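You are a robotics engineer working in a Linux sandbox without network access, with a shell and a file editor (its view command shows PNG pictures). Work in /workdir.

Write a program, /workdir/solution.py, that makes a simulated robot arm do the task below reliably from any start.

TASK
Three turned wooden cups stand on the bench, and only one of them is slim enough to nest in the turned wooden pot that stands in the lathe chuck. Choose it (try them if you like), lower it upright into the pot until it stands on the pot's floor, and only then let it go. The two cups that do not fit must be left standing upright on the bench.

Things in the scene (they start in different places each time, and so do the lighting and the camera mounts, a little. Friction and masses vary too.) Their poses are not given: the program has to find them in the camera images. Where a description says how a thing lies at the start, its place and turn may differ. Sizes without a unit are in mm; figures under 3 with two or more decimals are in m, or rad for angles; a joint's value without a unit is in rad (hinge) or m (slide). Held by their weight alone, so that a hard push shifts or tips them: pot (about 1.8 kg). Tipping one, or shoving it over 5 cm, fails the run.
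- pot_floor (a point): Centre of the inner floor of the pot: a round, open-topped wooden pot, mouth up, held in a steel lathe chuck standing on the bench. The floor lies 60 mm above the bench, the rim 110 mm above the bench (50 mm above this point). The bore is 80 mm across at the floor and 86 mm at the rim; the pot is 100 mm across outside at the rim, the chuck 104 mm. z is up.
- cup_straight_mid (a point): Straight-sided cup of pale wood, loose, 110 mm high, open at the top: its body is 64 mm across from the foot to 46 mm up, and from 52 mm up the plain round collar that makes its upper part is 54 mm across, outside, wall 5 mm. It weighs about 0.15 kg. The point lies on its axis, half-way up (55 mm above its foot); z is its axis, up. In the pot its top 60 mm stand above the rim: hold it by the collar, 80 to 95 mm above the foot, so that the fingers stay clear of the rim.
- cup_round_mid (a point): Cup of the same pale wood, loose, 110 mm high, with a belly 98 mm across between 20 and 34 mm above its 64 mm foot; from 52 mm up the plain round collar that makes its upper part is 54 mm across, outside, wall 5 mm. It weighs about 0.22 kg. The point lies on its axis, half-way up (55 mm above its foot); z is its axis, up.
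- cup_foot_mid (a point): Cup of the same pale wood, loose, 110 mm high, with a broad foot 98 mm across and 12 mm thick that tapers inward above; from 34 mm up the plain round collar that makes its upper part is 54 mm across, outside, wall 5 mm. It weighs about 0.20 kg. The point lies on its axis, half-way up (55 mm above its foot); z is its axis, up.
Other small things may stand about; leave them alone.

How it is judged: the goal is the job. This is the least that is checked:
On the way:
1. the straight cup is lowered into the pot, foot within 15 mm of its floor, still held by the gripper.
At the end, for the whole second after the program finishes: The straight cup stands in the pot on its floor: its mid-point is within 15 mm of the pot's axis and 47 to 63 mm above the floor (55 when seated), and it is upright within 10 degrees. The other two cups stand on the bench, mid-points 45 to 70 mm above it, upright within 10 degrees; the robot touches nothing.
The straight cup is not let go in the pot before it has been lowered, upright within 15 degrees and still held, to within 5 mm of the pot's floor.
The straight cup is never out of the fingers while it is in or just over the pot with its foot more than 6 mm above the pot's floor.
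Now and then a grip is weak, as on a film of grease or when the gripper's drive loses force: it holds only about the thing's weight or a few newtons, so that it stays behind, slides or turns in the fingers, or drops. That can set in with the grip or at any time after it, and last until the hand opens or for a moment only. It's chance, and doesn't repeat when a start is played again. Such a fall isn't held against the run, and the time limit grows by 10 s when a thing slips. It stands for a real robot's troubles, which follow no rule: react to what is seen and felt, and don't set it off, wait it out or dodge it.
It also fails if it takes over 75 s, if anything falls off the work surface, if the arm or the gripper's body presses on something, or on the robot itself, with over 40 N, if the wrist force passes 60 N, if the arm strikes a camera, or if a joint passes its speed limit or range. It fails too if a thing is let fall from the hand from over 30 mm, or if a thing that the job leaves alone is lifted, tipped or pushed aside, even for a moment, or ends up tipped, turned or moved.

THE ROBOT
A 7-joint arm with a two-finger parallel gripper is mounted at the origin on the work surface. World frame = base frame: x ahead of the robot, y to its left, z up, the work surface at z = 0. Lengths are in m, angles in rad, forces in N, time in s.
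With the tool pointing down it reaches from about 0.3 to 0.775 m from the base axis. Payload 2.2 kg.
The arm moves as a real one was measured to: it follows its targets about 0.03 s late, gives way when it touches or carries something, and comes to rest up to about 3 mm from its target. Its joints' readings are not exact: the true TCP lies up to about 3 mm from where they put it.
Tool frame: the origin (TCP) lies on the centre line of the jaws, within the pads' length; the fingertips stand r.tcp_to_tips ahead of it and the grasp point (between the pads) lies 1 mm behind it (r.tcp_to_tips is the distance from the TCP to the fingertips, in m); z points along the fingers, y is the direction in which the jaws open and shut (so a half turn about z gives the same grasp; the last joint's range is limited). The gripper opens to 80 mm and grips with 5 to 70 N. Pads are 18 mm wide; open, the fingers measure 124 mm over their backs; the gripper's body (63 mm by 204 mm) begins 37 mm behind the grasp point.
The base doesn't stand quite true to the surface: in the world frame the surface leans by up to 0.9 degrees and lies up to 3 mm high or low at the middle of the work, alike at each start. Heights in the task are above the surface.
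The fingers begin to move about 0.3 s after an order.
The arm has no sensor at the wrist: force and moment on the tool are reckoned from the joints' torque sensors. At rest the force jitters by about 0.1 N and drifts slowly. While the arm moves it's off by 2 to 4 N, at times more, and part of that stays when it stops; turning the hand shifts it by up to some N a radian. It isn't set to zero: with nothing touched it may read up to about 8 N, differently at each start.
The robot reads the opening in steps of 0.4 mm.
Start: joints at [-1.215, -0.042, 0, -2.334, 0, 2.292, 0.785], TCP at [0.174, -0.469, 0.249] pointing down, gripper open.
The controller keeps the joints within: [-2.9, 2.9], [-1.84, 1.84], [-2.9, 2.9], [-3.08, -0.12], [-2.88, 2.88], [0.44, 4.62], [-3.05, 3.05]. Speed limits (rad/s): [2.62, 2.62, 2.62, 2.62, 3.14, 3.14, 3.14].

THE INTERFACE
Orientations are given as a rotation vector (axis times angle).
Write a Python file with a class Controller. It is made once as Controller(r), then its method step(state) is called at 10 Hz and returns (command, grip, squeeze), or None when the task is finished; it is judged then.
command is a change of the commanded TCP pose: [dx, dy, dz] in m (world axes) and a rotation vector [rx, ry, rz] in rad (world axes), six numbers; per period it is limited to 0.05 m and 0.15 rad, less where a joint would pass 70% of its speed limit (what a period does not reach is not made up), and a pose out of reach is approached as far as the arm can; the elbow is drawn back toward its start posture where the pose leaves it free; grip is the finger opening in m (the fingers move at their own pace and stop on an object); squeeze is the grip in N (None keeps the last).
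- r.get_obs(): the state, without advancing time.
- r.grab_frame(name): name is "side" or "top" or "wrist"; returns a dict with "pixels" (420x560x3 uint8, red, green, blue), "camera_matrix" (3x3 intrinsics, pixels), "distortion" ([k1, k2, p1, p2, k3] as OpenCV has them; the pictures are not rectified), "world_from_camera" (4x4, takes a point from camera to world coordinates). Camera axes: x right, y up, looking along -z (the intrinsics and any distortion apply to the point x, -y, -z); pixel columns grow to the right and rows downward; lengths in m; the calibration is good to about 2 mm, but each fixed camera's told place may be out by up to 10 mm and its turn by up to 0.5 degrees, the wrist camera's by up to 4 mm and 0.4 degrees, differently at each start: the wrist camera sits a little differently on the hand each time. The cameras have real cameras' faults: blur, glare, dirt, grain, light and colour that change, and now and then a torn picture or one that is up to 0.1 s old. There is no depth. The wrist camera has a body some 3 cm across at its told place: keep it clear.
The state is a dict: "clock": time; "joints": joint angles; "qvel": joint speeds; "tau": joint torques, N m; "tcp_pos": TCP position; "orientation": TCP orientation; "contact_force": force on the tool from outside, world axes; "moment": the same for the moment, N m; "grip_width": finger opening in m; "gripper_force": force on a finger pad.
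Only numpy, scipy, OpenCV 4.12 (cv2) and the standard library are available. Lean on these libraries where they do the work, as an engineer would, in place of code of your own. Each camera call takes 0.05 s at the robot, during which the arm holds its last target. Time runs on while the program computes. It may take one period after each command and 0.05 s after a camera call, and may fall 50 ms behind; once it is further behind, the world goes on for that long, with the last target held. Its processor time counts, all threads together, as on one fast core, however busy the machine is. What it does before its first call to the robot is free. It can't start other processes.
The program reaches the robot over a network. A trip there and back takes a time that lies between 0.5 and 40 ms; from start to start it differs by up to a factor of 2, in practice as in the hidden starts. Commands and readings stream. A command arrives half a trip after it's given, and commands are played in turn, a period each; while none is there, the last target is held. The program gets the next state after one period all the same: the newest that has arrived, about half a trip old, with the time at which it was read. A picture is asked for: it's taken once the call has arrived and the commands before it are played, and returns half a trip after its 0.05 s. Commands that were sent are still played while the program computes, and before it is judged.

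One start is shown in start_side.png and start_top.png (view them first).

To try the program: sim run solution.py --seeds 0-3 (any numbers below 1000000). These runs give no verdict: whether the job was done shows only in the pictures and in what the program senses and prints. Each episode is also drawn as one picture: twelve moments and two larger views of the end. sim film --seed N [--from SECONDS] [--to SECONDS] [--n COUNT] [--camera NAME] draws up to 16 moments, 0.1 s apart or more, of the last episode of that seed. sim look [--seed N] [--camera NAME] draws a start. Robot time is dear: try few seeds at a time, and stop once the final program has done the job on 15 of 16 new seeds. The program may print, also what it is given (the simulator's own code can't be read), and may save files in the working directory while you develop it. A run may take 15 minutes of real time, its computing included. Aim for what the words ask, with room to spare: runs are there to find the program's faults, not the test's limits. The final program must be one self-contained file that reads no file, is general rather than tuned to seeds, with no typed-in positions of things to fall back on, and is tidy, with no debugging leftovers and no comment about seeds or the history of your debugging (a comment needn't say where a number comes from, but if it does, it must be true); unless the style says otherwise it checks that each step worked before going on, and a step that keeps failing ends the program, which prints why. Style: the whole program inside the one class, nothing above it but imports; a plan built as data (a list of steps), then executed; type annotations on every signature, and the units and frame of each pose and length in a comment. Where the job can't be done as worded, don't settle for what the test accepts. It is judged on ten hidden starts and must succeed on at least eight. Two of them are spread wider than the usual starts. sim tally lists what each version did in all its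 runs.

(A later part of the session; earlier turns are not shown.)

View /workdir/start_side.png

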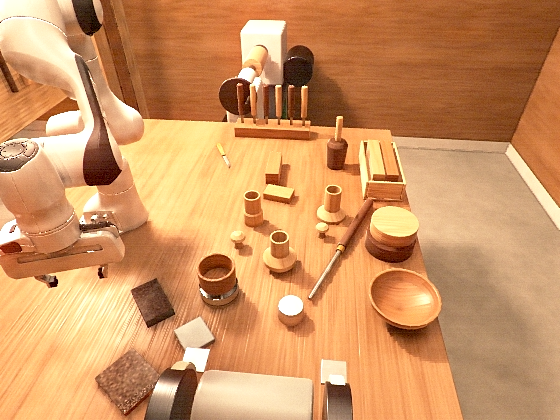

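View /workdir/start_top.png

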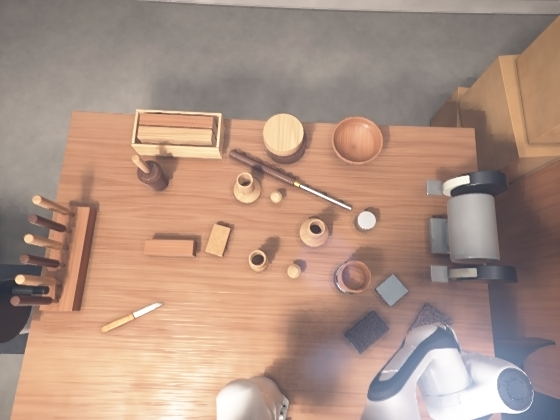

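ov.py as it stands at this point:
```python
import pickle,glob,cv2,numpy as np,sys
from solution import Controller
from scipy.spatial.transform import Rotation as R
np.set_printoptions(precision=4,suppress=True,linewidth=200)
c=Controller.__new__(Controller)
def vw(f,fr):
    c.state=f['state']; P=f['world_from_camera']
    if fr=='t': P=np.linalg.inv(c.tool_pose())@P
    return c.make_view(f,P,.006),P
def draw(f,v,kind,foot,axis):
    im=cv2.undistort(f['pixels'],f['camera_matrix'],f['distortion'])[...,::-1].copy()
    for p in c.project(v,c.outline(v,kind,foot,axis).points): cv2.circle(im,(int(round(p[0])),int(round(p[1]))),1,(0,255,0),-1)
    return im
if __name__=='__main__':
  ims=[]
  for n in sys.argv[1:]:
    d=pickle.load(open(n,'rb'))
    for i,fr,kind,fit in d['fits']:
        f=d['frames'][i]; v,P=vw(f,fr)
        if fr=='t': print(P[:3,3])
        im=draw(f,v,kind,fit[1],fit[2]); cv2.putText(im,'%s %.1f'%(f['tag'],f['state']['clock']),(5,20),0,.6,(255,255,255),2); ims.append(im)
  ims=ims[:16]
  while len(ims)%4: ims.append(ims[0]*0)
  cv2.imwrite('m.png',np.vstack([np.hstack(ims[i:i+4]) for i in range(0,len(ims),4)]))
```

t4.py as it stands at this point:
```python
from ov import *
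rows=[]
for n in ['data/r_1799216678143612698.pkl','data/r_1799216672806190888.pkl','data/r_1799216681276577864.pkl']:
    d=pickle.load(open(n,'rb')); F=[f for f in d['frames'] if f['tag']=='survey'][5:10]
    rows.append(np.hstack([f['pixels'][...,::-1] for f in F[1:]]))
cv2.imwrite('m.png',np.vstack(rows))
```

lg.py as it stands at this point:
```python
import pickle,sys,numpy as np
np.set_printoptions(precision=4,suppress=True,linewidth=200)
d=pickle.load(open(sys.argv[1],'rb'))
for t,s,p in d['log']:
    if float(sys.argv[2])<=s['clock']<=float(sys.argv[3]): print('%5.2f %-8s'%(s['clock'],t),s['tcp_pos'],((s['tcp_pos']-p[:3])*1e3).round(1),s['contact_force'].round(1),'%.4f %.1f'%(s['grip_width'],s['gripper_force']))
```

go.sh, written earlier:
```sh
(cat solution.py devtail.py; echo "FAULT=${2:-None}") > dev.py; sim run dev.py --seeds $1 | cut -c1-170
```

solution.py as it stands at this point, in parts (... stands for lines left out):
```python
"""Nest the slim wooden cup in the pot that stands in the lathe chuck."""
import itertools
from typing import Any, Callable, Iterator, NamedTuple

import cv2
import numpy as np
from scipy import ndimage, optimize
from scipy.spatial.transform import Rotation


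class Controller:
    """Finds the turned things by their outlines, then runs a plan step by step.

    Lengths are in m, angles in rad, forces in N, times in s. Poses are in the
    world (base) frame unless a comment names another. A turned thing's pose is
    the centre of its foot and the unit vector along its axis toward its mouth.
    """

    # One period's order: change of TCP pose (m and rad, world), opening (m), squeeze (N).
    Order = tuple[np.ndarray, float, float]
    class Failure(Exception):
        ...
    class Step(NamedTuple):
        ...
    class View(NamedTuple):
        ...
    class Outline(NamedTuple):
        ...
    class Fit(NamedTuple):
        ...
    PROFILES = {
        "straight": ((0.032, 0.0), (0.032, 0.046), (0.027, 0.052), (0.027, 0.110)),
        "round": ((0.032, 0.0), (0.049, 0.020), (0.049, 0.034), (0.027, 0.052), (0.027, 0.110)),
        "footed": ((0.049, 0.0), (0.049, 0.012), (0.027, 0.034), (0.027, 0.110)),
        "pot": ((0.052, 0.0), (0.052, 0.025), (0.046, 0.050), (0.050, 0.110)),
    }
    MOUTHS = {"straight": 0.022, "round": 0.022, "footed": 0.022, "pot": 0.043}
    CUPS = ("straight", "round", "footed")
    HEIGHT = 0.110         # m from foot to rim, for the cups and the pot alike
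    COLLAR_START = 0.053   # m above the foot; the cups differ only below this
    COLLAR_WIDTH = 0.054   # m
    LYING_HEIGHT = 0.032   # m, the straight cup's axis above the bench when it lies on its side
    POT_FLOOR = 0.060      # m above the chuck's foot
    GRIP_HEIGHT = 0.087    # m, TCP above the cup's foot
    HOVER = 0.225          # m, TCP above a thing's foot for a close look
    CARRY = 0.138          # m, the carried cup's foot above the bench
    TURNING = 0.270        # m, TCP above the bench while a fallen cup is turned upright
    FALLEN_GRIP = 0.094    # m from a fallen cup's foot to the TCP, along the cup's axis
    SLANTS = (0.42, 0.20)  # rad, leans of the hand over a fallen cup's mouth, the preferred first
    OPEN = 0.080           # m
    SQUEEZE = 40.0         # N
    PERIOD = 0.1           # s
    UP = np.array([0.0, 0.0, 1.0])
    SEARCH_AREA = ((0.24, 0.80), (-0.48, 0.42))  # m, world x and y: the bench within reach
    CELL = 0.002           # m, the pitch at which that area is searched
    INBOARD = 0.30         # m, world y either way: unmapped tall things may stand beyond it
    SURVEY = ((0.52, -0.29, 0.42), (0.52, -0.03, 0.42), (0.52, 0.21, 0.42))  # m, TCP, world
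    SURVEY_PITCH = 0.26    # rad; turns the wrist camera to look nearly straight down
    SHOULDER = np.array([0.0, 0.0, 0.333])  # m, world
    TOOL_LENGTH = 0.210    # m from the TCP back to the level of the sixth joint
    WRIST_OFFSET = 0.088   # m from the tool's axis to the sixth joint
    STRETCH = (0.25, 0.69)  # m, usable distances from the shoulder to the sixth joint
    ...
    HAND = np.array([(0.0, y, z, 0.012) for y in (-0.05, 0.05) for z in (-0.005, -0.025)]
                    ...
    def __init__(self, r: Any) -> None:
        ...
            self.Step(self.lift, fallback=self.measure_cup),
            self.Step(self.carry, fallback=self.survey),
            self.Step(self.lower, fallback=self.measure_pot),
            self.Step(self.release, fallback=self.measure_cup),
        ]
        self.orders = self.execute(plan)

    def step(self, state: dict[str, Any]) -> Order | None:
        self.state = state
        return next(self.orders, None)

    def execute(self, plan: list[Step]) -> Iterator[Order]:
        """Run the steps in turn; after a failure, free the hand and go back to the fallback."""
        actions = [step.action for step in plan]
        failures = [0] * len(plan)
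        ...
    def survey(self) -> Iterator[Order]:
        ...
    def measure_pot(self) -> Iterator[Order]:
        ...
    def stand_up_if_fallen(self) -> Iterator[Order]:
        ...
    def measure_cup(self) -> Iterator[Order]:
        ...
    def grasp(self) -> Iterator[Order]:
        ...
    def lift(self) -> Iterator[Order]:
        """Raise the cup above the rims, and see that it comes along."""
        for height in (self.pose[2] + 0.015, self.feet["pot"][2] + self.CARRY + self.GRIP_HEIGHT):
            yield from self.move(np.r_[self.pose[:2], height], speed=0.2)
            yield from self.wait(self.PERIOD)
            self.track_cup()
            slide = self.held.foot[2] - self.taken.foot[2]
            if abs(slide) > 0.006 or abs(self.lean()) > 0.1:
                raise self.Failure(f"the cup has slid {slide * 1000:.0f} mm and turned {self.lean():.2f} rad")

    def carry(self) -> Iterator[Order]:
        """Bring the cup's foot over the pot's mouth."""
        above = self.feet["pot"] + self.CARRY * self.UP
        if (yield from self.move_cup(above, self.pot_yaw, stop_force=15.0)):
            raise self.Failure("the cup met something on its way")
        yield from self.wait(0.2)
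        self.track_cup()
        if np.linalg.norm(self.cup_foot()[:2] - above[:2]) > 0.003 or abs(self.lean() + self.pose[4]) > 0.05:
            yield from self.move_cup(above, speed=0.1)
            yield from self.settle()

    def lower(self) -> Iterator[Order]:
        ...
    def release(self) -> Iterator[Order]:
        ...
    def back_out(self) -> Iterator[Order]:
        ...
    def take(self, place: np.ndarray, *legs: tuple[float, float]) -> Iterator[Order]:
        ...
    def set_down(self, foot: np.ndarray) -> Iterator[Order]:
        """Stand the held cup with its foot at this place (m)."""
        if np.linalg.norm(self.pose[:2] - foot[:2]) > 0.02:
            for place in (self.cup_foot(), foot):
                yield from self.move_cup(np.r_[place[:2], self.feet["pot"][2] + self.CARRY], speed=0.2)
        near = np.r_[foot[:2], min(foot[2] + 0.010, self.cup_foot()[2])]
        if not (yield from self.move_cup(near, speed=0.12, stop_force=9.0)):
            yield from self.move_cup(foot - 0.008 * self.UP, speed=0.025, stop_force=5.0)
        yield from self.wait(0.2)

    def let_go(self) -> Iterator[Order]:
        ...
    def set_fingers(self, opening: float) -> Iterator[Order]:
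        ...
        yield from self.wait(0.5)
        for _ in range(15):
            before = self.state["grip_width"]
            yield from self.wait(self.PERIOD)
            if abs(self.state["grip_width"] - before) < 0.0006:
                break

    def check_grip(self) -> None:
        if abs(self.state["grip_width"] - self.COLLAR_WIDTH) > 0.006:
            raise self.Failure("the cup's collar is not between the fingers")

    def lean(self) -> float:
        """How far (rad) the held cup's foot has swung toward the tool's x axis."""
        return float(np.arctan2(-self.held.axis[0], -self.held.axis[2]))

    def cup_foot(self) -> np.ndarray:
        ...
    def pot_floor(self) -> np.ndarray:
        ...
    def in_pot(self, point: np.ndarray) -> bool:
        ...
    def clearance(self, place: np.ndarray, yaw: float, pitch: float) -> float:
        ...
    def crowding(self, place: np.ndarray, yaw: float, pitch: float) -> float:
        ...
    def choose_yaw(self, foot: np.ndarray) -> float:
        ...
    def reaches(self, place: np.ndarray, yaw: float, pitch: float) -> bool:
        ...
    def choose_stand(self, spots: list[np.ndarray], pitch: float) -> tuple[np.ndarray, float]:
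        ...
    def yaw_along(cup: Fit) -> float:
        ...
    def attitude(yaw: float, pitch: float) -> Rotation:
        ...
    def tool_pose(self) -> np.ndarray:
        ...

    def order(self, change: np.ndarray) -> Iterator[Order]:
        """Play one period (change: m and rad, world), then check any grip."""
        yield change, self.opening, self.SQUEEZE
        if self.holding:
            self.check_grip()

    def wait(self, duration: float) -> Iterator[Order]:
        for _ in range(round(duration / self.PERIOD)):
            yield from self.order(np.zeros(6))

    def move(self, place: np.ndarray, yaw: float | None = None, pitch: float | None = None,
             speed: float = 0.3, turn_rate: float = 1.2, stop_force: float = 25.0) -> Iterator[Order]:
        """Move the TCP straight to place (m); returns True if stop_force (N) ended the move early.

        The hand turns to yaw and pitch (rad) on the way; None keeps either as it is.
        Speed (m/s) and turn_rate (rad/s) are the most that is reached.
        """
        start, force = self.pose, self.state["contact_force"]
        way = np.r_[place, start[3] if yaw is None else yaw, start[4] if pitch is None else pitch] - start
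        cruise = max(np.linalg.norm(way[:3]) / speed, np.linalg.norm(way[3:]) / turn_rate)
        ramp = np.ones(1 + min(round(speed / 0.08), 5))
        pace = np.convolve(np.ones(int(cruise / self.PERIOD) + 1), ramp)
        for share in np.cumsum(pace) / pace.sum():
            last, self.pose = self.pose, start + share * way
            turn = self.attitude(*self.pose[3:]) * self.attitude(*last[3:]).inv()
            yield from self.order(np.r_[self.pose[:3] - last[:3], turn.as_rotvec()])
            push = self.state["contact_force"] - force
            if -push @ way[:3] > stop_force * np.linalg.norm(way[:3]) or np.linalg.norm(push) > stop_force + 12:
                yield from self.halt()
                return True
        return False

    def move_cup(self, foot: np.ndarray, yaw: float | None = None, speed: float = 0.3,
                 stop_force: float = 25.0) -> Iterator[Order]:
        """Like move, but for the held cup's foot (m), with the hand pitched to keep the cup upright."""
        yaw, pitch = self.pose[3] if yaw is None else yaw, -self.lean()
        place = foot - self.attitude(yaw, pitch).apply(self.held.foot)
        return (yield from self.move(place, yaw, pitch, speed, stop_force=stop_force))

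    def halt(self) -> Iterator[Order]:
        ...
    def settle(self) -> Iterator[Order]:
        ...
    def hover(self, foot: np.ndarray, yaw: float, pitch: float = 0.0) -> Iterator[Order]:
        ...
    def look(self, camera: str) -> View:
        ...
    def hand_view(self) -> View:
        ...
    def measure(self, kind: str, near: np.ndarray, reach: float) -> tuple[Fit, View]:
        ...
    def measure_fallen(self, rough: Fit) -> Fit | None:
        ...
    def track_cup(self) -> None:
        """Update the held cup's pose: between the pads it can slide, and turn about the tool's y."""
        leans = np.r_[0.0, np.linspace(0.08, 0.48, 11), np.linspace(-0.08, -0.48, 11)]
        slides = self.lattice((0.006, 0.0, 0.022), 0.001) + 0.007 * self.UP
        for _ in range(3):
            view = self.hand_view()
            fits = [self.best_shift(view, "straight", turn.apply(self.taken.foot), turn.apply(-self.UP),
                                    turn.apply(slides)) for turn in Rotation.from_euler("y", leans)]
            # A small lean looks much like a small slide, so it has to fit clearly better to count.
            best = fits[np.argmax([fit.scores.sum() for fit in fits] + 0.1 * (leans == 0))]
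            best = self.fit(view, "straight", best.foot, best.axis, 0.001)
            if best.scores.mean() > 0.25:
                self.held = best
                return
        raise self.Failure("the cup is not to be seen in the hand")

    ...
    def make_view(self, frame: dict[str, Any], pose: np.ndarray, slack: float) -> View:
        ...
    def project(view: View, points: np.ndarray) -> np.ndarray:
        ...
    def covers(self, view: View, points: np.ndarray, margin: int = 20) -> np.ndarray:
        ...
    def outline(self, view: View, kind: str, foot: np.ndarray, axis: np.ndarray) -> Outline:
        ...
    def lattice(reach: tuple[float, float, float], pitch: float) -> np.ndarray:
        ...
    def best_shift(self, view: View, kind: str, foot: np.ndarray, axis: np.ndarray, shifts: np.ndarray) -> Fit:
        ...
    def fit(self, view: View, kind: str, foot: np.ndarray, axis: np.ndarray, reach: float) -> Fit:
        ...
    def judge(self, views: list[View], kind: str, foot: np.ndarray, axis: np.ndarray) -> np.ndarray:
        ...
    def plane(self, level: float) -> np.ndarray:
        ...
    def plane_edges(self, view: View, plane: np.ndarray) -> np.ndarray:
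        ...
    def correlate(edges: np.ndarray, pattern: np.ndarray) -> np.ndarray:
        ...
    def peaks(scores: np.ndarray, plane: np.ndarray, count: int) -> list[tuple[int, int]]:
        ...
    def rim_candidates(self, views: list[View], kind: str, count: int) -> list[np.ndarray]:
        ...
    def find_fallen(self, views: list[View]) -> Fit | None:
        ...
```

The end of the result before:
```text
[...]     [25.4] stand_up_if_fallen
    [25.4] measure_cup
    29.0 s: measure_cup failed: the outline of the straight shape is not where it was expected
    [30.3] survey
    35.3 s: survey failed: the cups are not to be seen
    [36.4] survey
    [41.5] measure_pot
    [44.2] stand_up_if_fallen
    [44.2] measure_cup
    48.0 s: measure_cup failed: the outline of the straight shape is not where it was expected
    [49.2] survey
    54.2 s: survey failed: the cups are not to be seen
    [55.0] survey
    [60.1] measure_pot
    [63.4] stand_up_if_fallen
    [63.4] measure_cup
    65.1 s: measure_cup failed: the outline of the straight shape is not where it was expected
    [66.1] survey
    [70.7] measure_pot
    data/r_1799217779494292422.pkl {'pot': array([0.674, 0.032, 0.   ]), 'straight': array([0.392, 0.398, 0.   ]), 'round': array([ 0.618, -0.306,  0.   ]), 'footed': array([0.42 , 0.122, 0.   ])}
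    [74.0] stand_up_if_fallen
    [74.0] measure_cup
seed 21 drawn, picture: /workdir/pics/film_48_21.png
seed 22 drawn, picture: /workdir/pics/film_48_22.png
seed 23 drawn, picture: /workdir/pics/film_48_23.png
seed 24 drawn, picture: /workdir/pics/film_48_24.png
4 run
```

```bash
cd /workdir; cat > t4.py <<'E'
from ov import *
rows=[]
for n,k in [('data/r_1799217779494292422.pkl',0),('data/r_1799217779494292422.pkl',5),('data/r_1799217719561983164.pkl',5)]:
    d=pickle.load(open(n,'rb')); F=[f for f in d['frames'] if f['tag']=='survey'][k:k+5]
    rows.append(np.hstack([f['pixels'][...,::-1] for f in F[1:]]))
cv2.imwrite('m.png',np.vstack(rows))
E
python3 t4.py; python3 lg.py data/r_1799217716366966273.pkl 14.8 20.5 | awk 'NR%2'
```

View /workdir/m.png

```text
14.92 carry    [ 0.4495 -0.203   0.221 ] [-12.7  -6.3  -0.4] [-0.8 -3.6 -5.3] 0.0537 40.0
15.12 carry    [ 0.4653 -0.1927  0.2211] [-25.8 -14.1   0.1] [-0.8 -3.4 -4.1] 0.0537 40.0
15.32 carry    [ 0.4984 -0.1717  0.22  ] [-30.  -16.2  -0.5] [-1.  -3.7 -5.2] 0.0537 40.0
15.52 carry    [ 0.5352 -0.1488  0.2204] [-13.9  -6.2   0.2] [ 0.1 -1.7 -3. ] 0.0577 0.1
15.72 carry    [ 0.5505 -0.1404  0.219 ] [-2.7 -0.4 -1.2] [-0.5 -3.  -5.1] 0.0525 39.3
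15.92 carry    [ 0.5531 -0.1392  0.2187] [-0.1  0.8 -1.5] [ 0.3 -3.5 -4.8] 0.0525 39.3
16.68 carry    [ 0.553  -0.1396  0.2187] [-0.1 -0.1 -1.5] [ 0.4 -3.3 -4.7] 0.0521 39.3
16.88 carry    [ 0.5531 -0.1391  0.2187] [ 5.   3.2 -1.5] [ 0.2 -3.  -4.8] 0.0521 39.3
17.08 carry    [ 0.5467 -0.1435  0.2192] [23.2 14.5 -1. ] [ 3.7 -0.5 -2.8] 0.0525 39.4
17.28 carry    [ 0.5198 -0.1626  0.2238] [25.9 14.1  3.6] [ 3.6 -1.1  3.2] 0.0525 39.2
17.48 carry    [ 0.4891 -0.1804  0.2237] [24.8 15.   3.6] [ 3.2 -0.9 -3.4] 0.0525 39.6
17.68 carry    [ 0.4585 -0.2004  0.2174] [ 8.9  4.4 -2.8] [ 0.9 -3.1 -5.8] 0.0521 39.6
17.88 carry    [ 0.448  -0.2044  0.2193] [-1.6  0.3 10.7] [ 0.4 -1.3 -3.8] 0.0521 39.6
18.08 carry    [ 0.4482 -0.2043  0.2043] [-1.4  0.5 18.9] [ 0.1 -2.6 -3.2] 0.0525 39.6
18.28 carry    [ 0.4482 -0.2042  0.1787] [-1.4  0.5 16.5] [ 1.4 -1.9 -3.7] 0.0521 39.6
18.48 carry    [ 0.4482 -0.2041  0.1567] [-1.4  0.6 17.8] [ 1.  -2.5 -4.8] 0.0521 39.6
18.68 carry    [ 0.4482 -0.2042  0.133 ] [-1.4  0.6 17.3] [ 0.9 -1.7 -4.2] 0.0521 39.6
18.88 carry    [ 0.4508 -0.2062  0.1155] [ 1.2 -1.5  3. ] [-1.1 -2.1 15.5] 0.0525 40.2
19.08 carry    [ 0.4502 -0.2064  0.1157] [ 0.6 -1.6  3.2] [-0.9 -3.   3.9] 0.0525 40.0
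19.28 carry    [ 0.4501 -0.2063  0.1157] [ 0.5 -1.6  3.2] [-0.9 -3.3  4. ] 0.0525 40.0
19.48 carry    [ 0.4501 -0.2063  0.1157] [ 0.5 -1.6  3.2] [-1.  -3.1  3.9] 0.0525 40.0
19.68 carry    [ 0.4485 -0.2042  0.1128] [-1.1  0.6  0.3] [-0.2 -2.1 -3.4] 0.0656 0.2
19.88 carry    [ 0.4489 -0.2047  0.1129] [-0.7  0.1  0.4] [-0.3 -1.8 -2.7] 0.0794 0.0
20.08 carry    [ 0.4494 -0.2046  0.1137] [ -0.2   0.2 -17.6] [-0.6 -2.3 -3.7] 0.0802 0.0
20.28 carry    [ 0.4507 -0.2052  0.1374] [  1.1  -0.4 -31.4] [ 0.3 -0.7 -4.5] 0.0802 0.0
20.48 carry    [ 0.4501 -0.2046  0.1793] [  0.5   0.2 -26.9] [ 1.5 -2.1 -3.4] 0.0802 0.0
```

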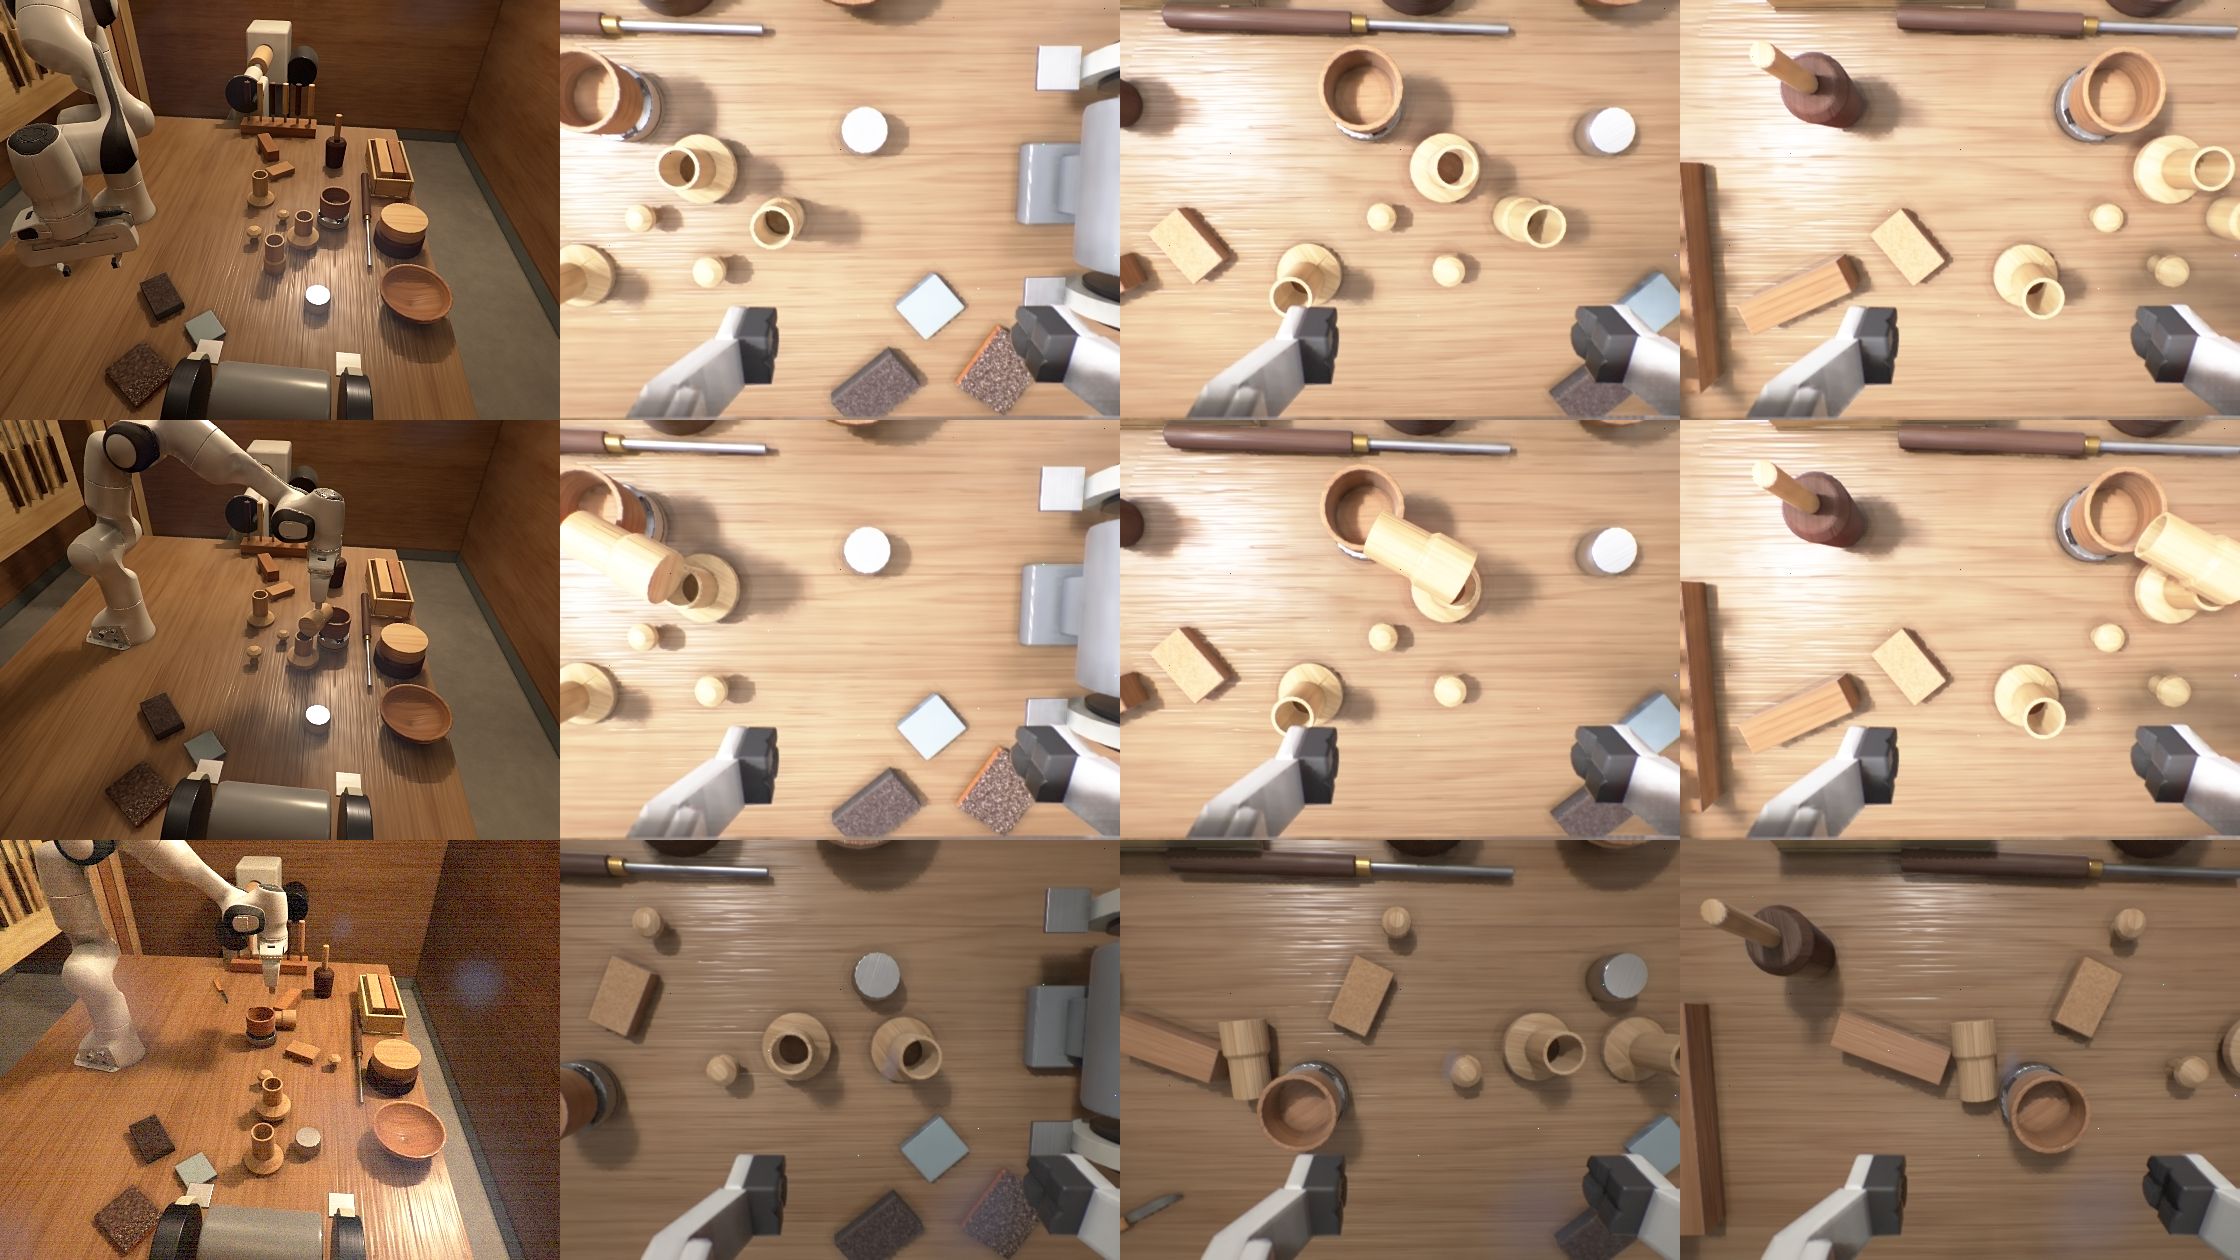

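```bash
cd /workdir; python3 - <<'E'
s=open('solution.py').read()
def sub(a,b):
    global s
    assert s.count(a)==1,a; s=s.replace(a,b)
sub('"""Nest the slim wooden cup in the pot that stands in the lathe chuck."""\n','')
sub('''    """Finds the turned things by their outlines, then runs a plan step by step.

''','''    """Nests the slim wooden cup in the pot that stands in the lathe chuck.

    The cups and the pot are found by matching their outlines to the pictures.
''')
sub("Any, Callable, Iterator,","Any, Callable, Generator, Iterator,")
sub('''             speed: float = 0.3, turn_rate: float = 1.2, stop_force: float = 25.0) -> Iterator[Order]:''','''             speed: float = 0.3, turn_rate: float = 1.2,
             stop_force: float = 25.0) -> Generator[Order, None, bool]:''')
sub('''                 stop_force: float = 25.0) -> Iterator[Order]:''','''                 stop_force: float = 25.0) -> Generator[Order, None, bool]:''')
sub("self.lattice((0.006, 0.0, 0.022), 0.001) + 0.007 * self.UP","self.lattice((0.006, 0.0, 0.025), 0.001) + 0.011 * self.UP")
sub('''self.feet["pot"][2] + self.CARRY], speed=0.2)''','''self.feet["pot"][2] + self.CARRY + 0.03], speed=0.2)''')
sub('''        self.track_cup()
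        # A weak grip cannot pass on the floor's push, and then the picture alone has to show it.
        gap = self.cup_foot() - floor
        if gap[2] > (0.008 if felt else 0.003) or''','''        hung = self.held.foot[2]
        self.track_cup()
        # A weak grip cannot pass on the floor's push: the cup rides up in the fingers instead.
        borne = felt or hung - self.held.foot[2] > 0.003
        gap = self.cup_foot() - floor
        if gap[2] > (0.008 if borne else 0.002) or''')
sub('''    def check_grip(self) -> None:
''','''    def check_grip(self) -> None:
        """Fail unless the fingers stand a collar's width apart."""
''')
sub('''    def wait(self, duration: float) -> Iterator[Order]:
''','''    def wait(self, duration: float) -> Iterator[Order]:
        """Hold the target for a duration (s)."""
''')
sub('''Order | None:
        self.state''','''Order | None:
        """The next period's order, or None when the plan has ended."""
        self.state''')
open('solution.py','w').write(s)
E
python3 -m pyflakes solution.py 2>/dev/null; awk 'length>120' solution.py; wc -l solution.py; sim run solution.py --seeds 100-107
```

```text
702 solution.py
seed 100: ran (23.83 s, 1.81 s of it while the program computed)
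  peaks (forces smoothed over 0.04 s; joint_speed as a share of its limit): {'wrist_N': 6.7, 'joint_speed': 0.41}
  printed:
    22.2 s: the straight cup stands in the pot.
seed 101: ran (34.84 s, 2.23 s of it while the program computed)
  peaks (forces smoothed over 0.04 s; joint_speed as a share of its limit): {'wrist_N': 6.71, 'joint_speed': 0.57}
  printed:
    15.4 s: lift failed: the cup has slid 18 mm and turned -0.00 rad
    33.3 s: the straight cup stands in the pot.
seed 102: ran (24.82 s, 1.77 s of it while the program computed)
  peaks (forces smoothed over 0.04 s; joint_speed as a share of its limit): {'wrist_N': 2.63, 'joint_speed': 0.53}
  printed:
    23.3 s: the straight cup stands in the pot.
seed 103: ran (33.18 s, 2.25 s of it while the program computed)
  peaks (forces smoothed over 0.04 s; joint_speed as a share of its limit): {'wrist_N': 7.81, 'joint_speed': 0.57}
  printed:
    14.7 s: lift failed: the cup has slid 16 mm and turned -0.00 rad
    31.6 s: the straight cup stands in the pot.
seed 104: ran (23.79 s, 1.79 s of it while the program computed)
  peaks (forces smoothed over 0.04 s; joint_speed as a share of its limit): {'wrist_N': 5.97, 'joint_speed': 0.29}
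  printed:
    22.3 s: the straight cup stands in the pot.
seed 105: ran (26.52 s, 1.75 s of it while the program computed)
  peaks (forces smoothed over 0.04 s; joint_speed as a share of its limit): {'wrist_N': 5.35, 'joint_speed': 0.56}
  printed:
    25.0 s: the straight cup stands in the pot.
seed 106: ran (24.31 s, 1.56 s of it while the program computed)
  peaks (forces smoothed over 0.04 s; joint_speed as a share of its limit): {'wrist_N': 6.33, 'joint_speed': 0.3}
  printed:
    22.8 s: the straight cup stands in the pot.
seed 107: ran (34.71 s, 2.2 s of it while the program computed)
  peaks (forces smoothed over 0.04 s; joint_speed as a share of its limit): {'wrist_N': 5.84, 'joint_speed': 0.58}
  printed:
    15.4 s: lift failed: the cup has slid 18 mm and turned -0.00 rad
    33.1 s: the straight cup stands in the pot.
seed 100 drawn, picture: /workdir/pics/film_56_100.png
seed 101 drawn, picture: /workdir/pics/film_56_101.png
seed 102 drawn, picture: /workdir/pics/film_56_102.png
seed 103 drawn, picture: /workdir/pics/film_56_103.png
seed 104 drawn, picture: /workdir/pics/film_56_104.png
seed 105 drawn, picture: /workdir/pics/film_56_105.png
seed 106 drawn, picture: /workdir/pics/film_56_106.png
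seed 107 drawn, picture: /workdir/pics/film_56_107.png
8 run
```

```bash
cd /workdir; sim run solution.py --seeds 108-115 | grep -v drawn; cat > fin.py <<'E'
import cv2,glob,numpy as np
for nm,rg in (('a',range(100,108)),('b',range(108,116))):
    ims=[]
    for s in rg:
        im=cv2.imread(sorted(glob.glob(f'pics/film_*_{s}.png'))[-1])[675:]; cv2.putText(im,str(s),(500,40),0,1,(0,255,255),2); ims.append(im)
    cv2.imwrite(f'fin_{nm}.png',cv2.resize(np.vstack([np.hstack(ims[i:i+2]) for i in range(0,8,2)]),None,fx=.85,fy=.85))
E
python3 fin.py
```

View /workdir/fin_a.png

View /workdir/fin_b.png

```text
seed 108: ran (25.18 s, 1.62 s of it while the program computed)
  peaks (forces smoothed over 0.04 s; joint_speed as a share of its limit): {'wrist_N': 6.72, 'joint_speed': 0.53}
  printed:
    23.6 s: the straight cup stands in the pot.
seed 109: ran (22.92 s, 1.57 s of it while the program computed)
  peaks (forces smoothed over 0.04 s; joint_speed as a share of its limit): {'wrist_N': 3.21, 'joint_speed': 0.32}
  printed:
    21.4 s: the straight cup stands in the pot.
seed 110: ran (23.91 s, 1.8 s of it while the program computed)
  peaks (forces smoothed over 0.04 s; joint_speed as a share of its limit): {'wrist_N': 7.41, 'joint_speed': 0.46}
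  printed:
    22.3 s: the straight cup stands in the pot.
seed 111: ran (23.82 s, 1.75 s of it while the program computed)
  peaks (forces smoothed over 0.04 s; joint_speed as a share of its limit): {'wrist_N': 5.77, 'joint_speed': 0.38}
  printed:
    22.2 s: the straight cup stands in the pot.
seed 112: ran (23.76 s, 1.68 s of it while the program computed)
  peaks (forces smoothed over 0.04 s; joint_speed as a share of its limit): {'wrist_N': 3.69, 'joint_speed': 0.55}
  printed:
    22.2 s: the straight cup stands in the pot.
seed 113: ran (25.77 s, 1.76 s of it while the program computed)
  peaks (forces smoothed over 0.04 s; joint_speed as a share of its limit): {'wrist_N': 5.83, 'joint_speed': 0.56}
  printed:
    24.2 s: the straight cup stands in the pot.
seed 114: ran (24.73 s, 1.72 s of it while the program computed)
  peaks (forces smoothed over 0.04 s; joint_speed as a share of its limit): {'wrist_N': 6.79, 'joint_speed': 0.58}
  printed:
    23.1 s: the straight cup stands in the pot.
seed 115: ran (23.82 s, 1.78 s of it while the program computed)
  peaks (forces smoothed over 0.04 s; joint_speed as a share of its limit): {'wrist_N': 6.02, 'joint_speed': 0.29}
  printed:
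    22.3 s: the straight cup stands in the pot.
8 run
```

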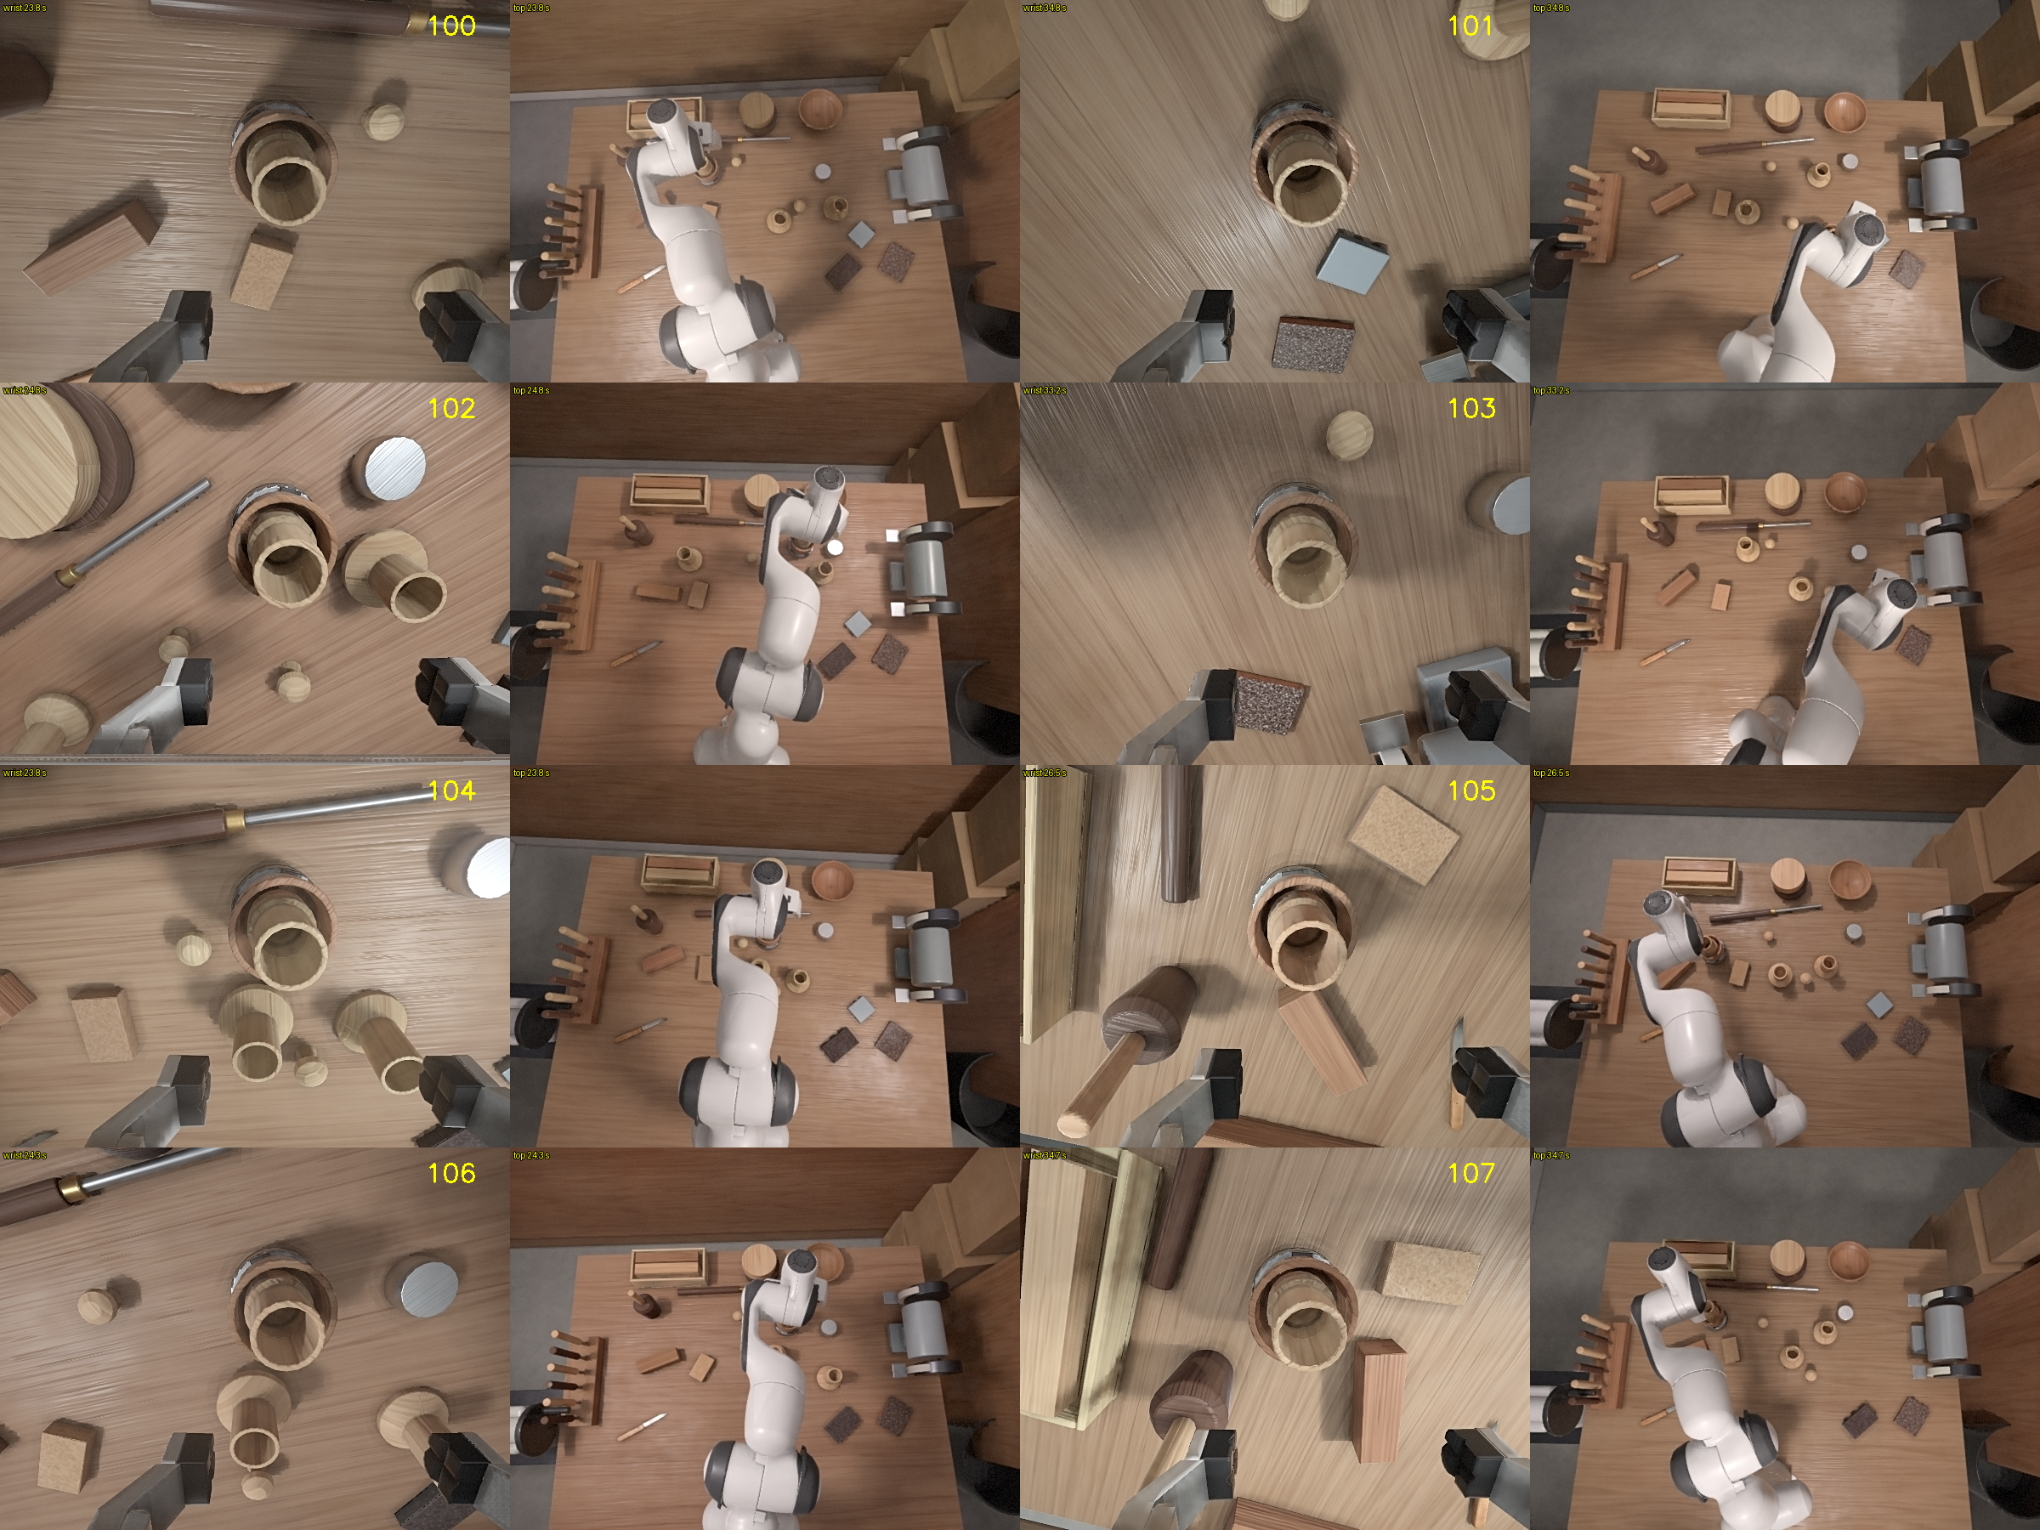

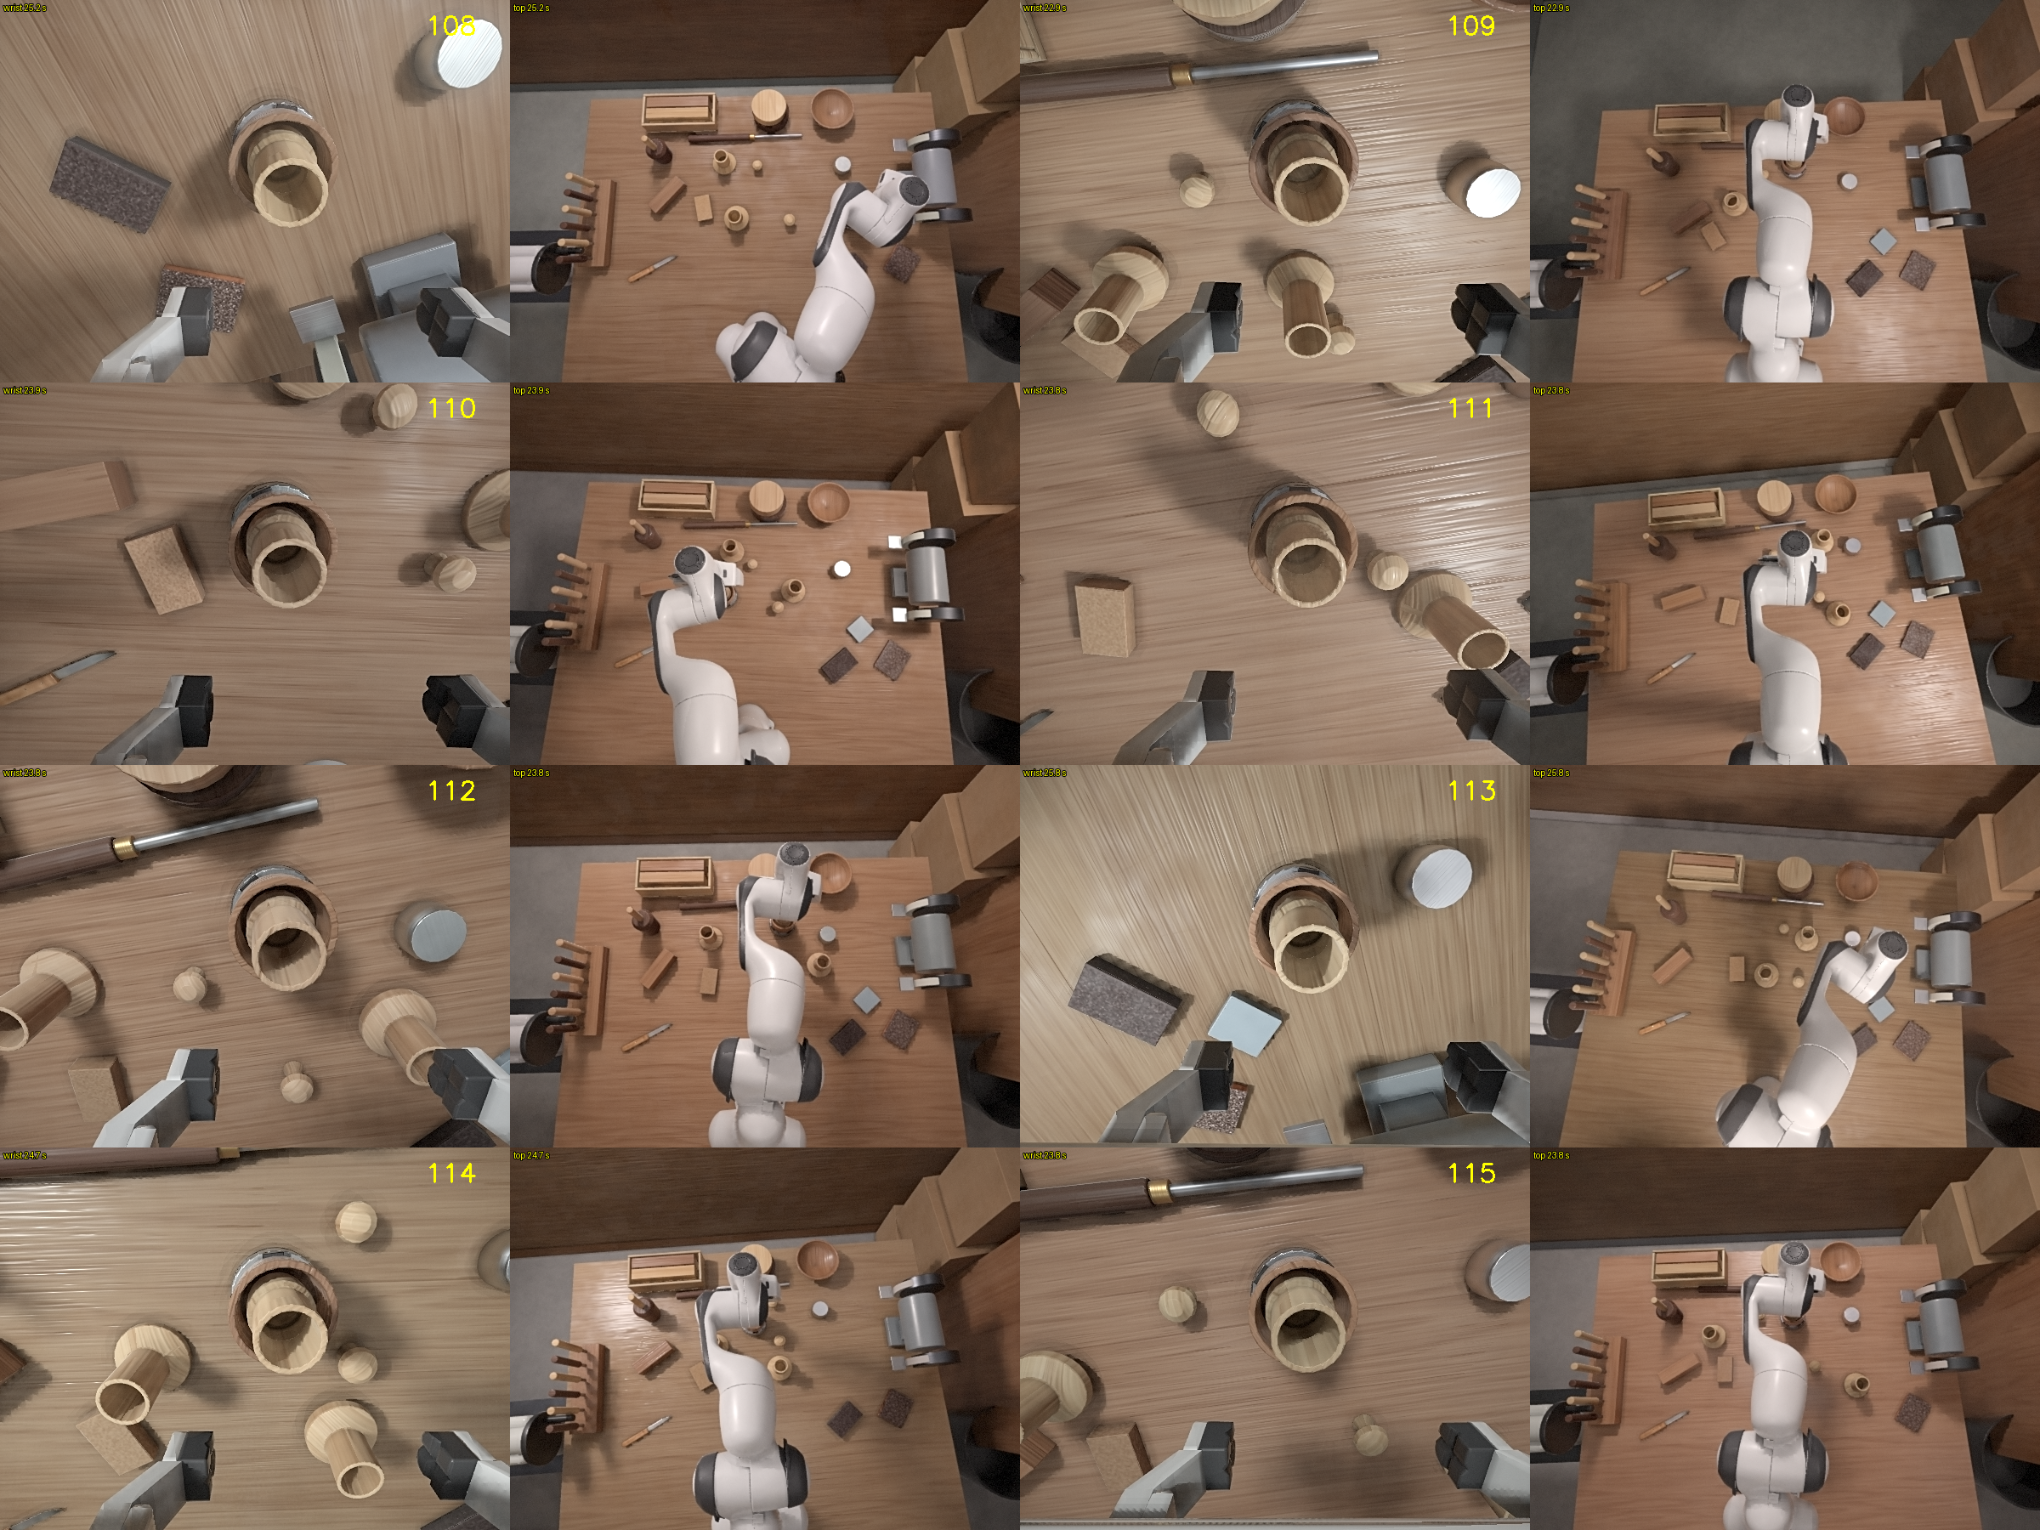

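```bash
cd /workdir; sim film --seed 107 --from 25 --to 33 --n 8 --camera wrist; sim tally; mkdir -p dev && mv dev.py devtail.py go.sh probe.py mont.py ov.py lg.py fin.py t?.py v2.py m*.png fin_*.png data dev/; rm -rf __pycache__; grep -nE "open\(|seed|pickle|lambda" solution.py; ls . pics | grep -E "part|solution"
```

```text
picture: /workdir/pics/part_2_107.png
version 1, probe.py: 1 runs, on seeds 0; peak wrist force 0 N, highest fall 0 mm, largest shift of a thing to be left alone 0 mm
version 2, probe.py: 16 runs, on seeds 0-15; peak wrist force 0 N, highest fall 0 mm, largest shift of a thing to be left alone 0 mm
version 3, probe.py: 4 runs, on seeds 4,9,11,20; peak wrist force 1 N, highest fall 0 mm, largest shift of a thing to be left alone 0 mm
version 4, dev.py: 4 runs, on seeds 0-3; peak wrist force 6 N, highest fall 0 mm, largest shift of a thing to be left alone 0 mm
version 5, dev.py: 8 runs, on seeds 4-11; peak wrist force 8 N, highest fall 0 mm, largest shift of a thing to be left alone 0 mm
version 6, dev.py: 3 runs, on seeds 12-14; peak wrist force 6 N, highest fall 98 mm, largest shift of a thing to be left alone 0 mm
version 7, dev.py: 1 runs, on seeds 15; peak wrist force 5 N, highest fall 31 mm, largest shift of a thing to be left alone 0 mm
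version 8, dev.py: 1 runs, on seeds 16; peak wrist force 8 N, highest fall 74 mm, largest shift of a thing to be left alone 0 mm
version 9, dev.py: 3 runs, on seeds 12-14; peak wrist force 21 N, highest fall 98 mm, largest shift of a thing to be left alone 1 mm
version 10, dev.py: 3 runs, on seeds 17-19; peak wrist force 30 N, highest fall 67 mm, largest shift of a thing to be left alone 34 mm
version 11, dev.py: 4 runs, on seeds 21-24; peak wrist force 20 N, highest fall 78 mm, largest shift of a thing to be left alone 5 mm
version 12, solution.py as it stands: 16 runs, on seeds 100-115; peak wrist force 8 N, highest fall 0 mm, largest shift of a thing to be left alone 0 mm
solution.py
part_0_13.png
part_1_12.png
part_2_107.png
```

View /workdir/pics/part_2_107.png

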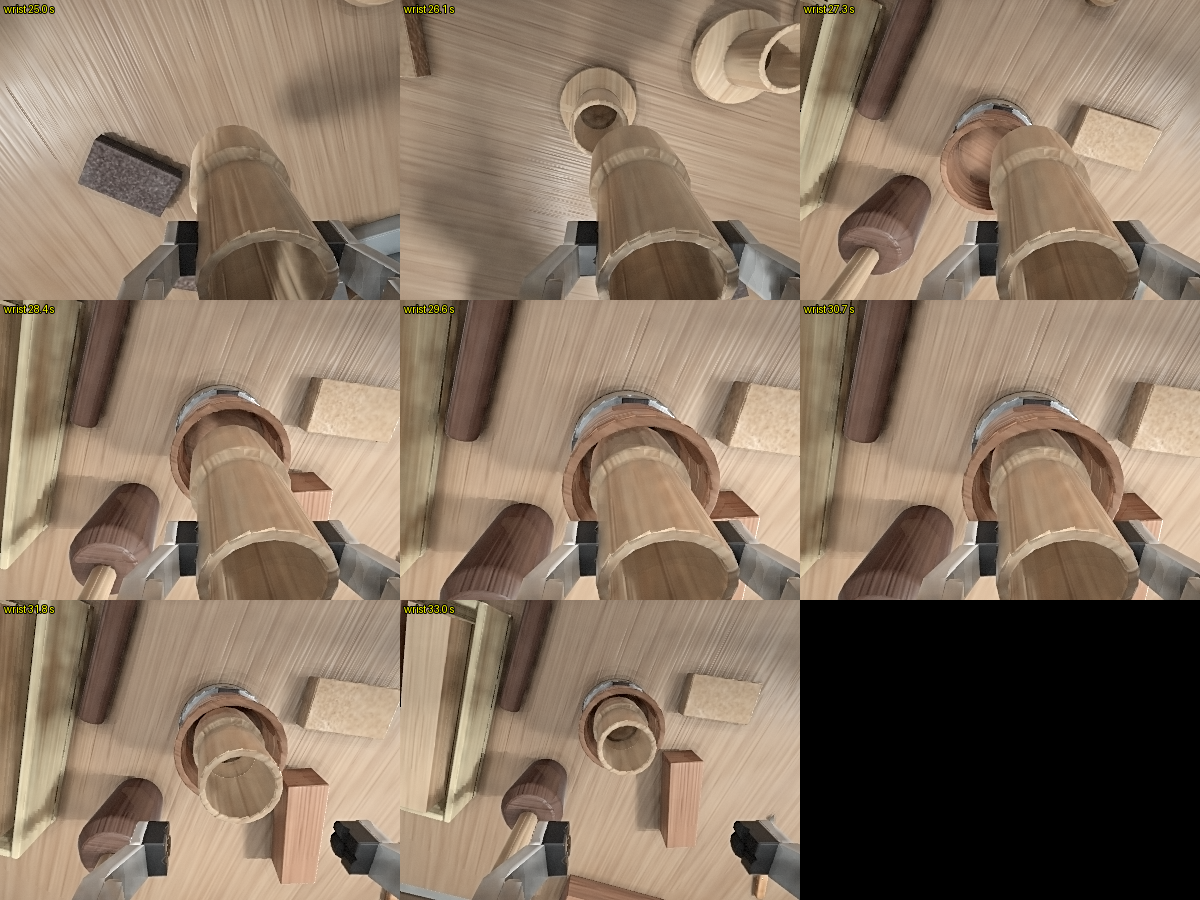

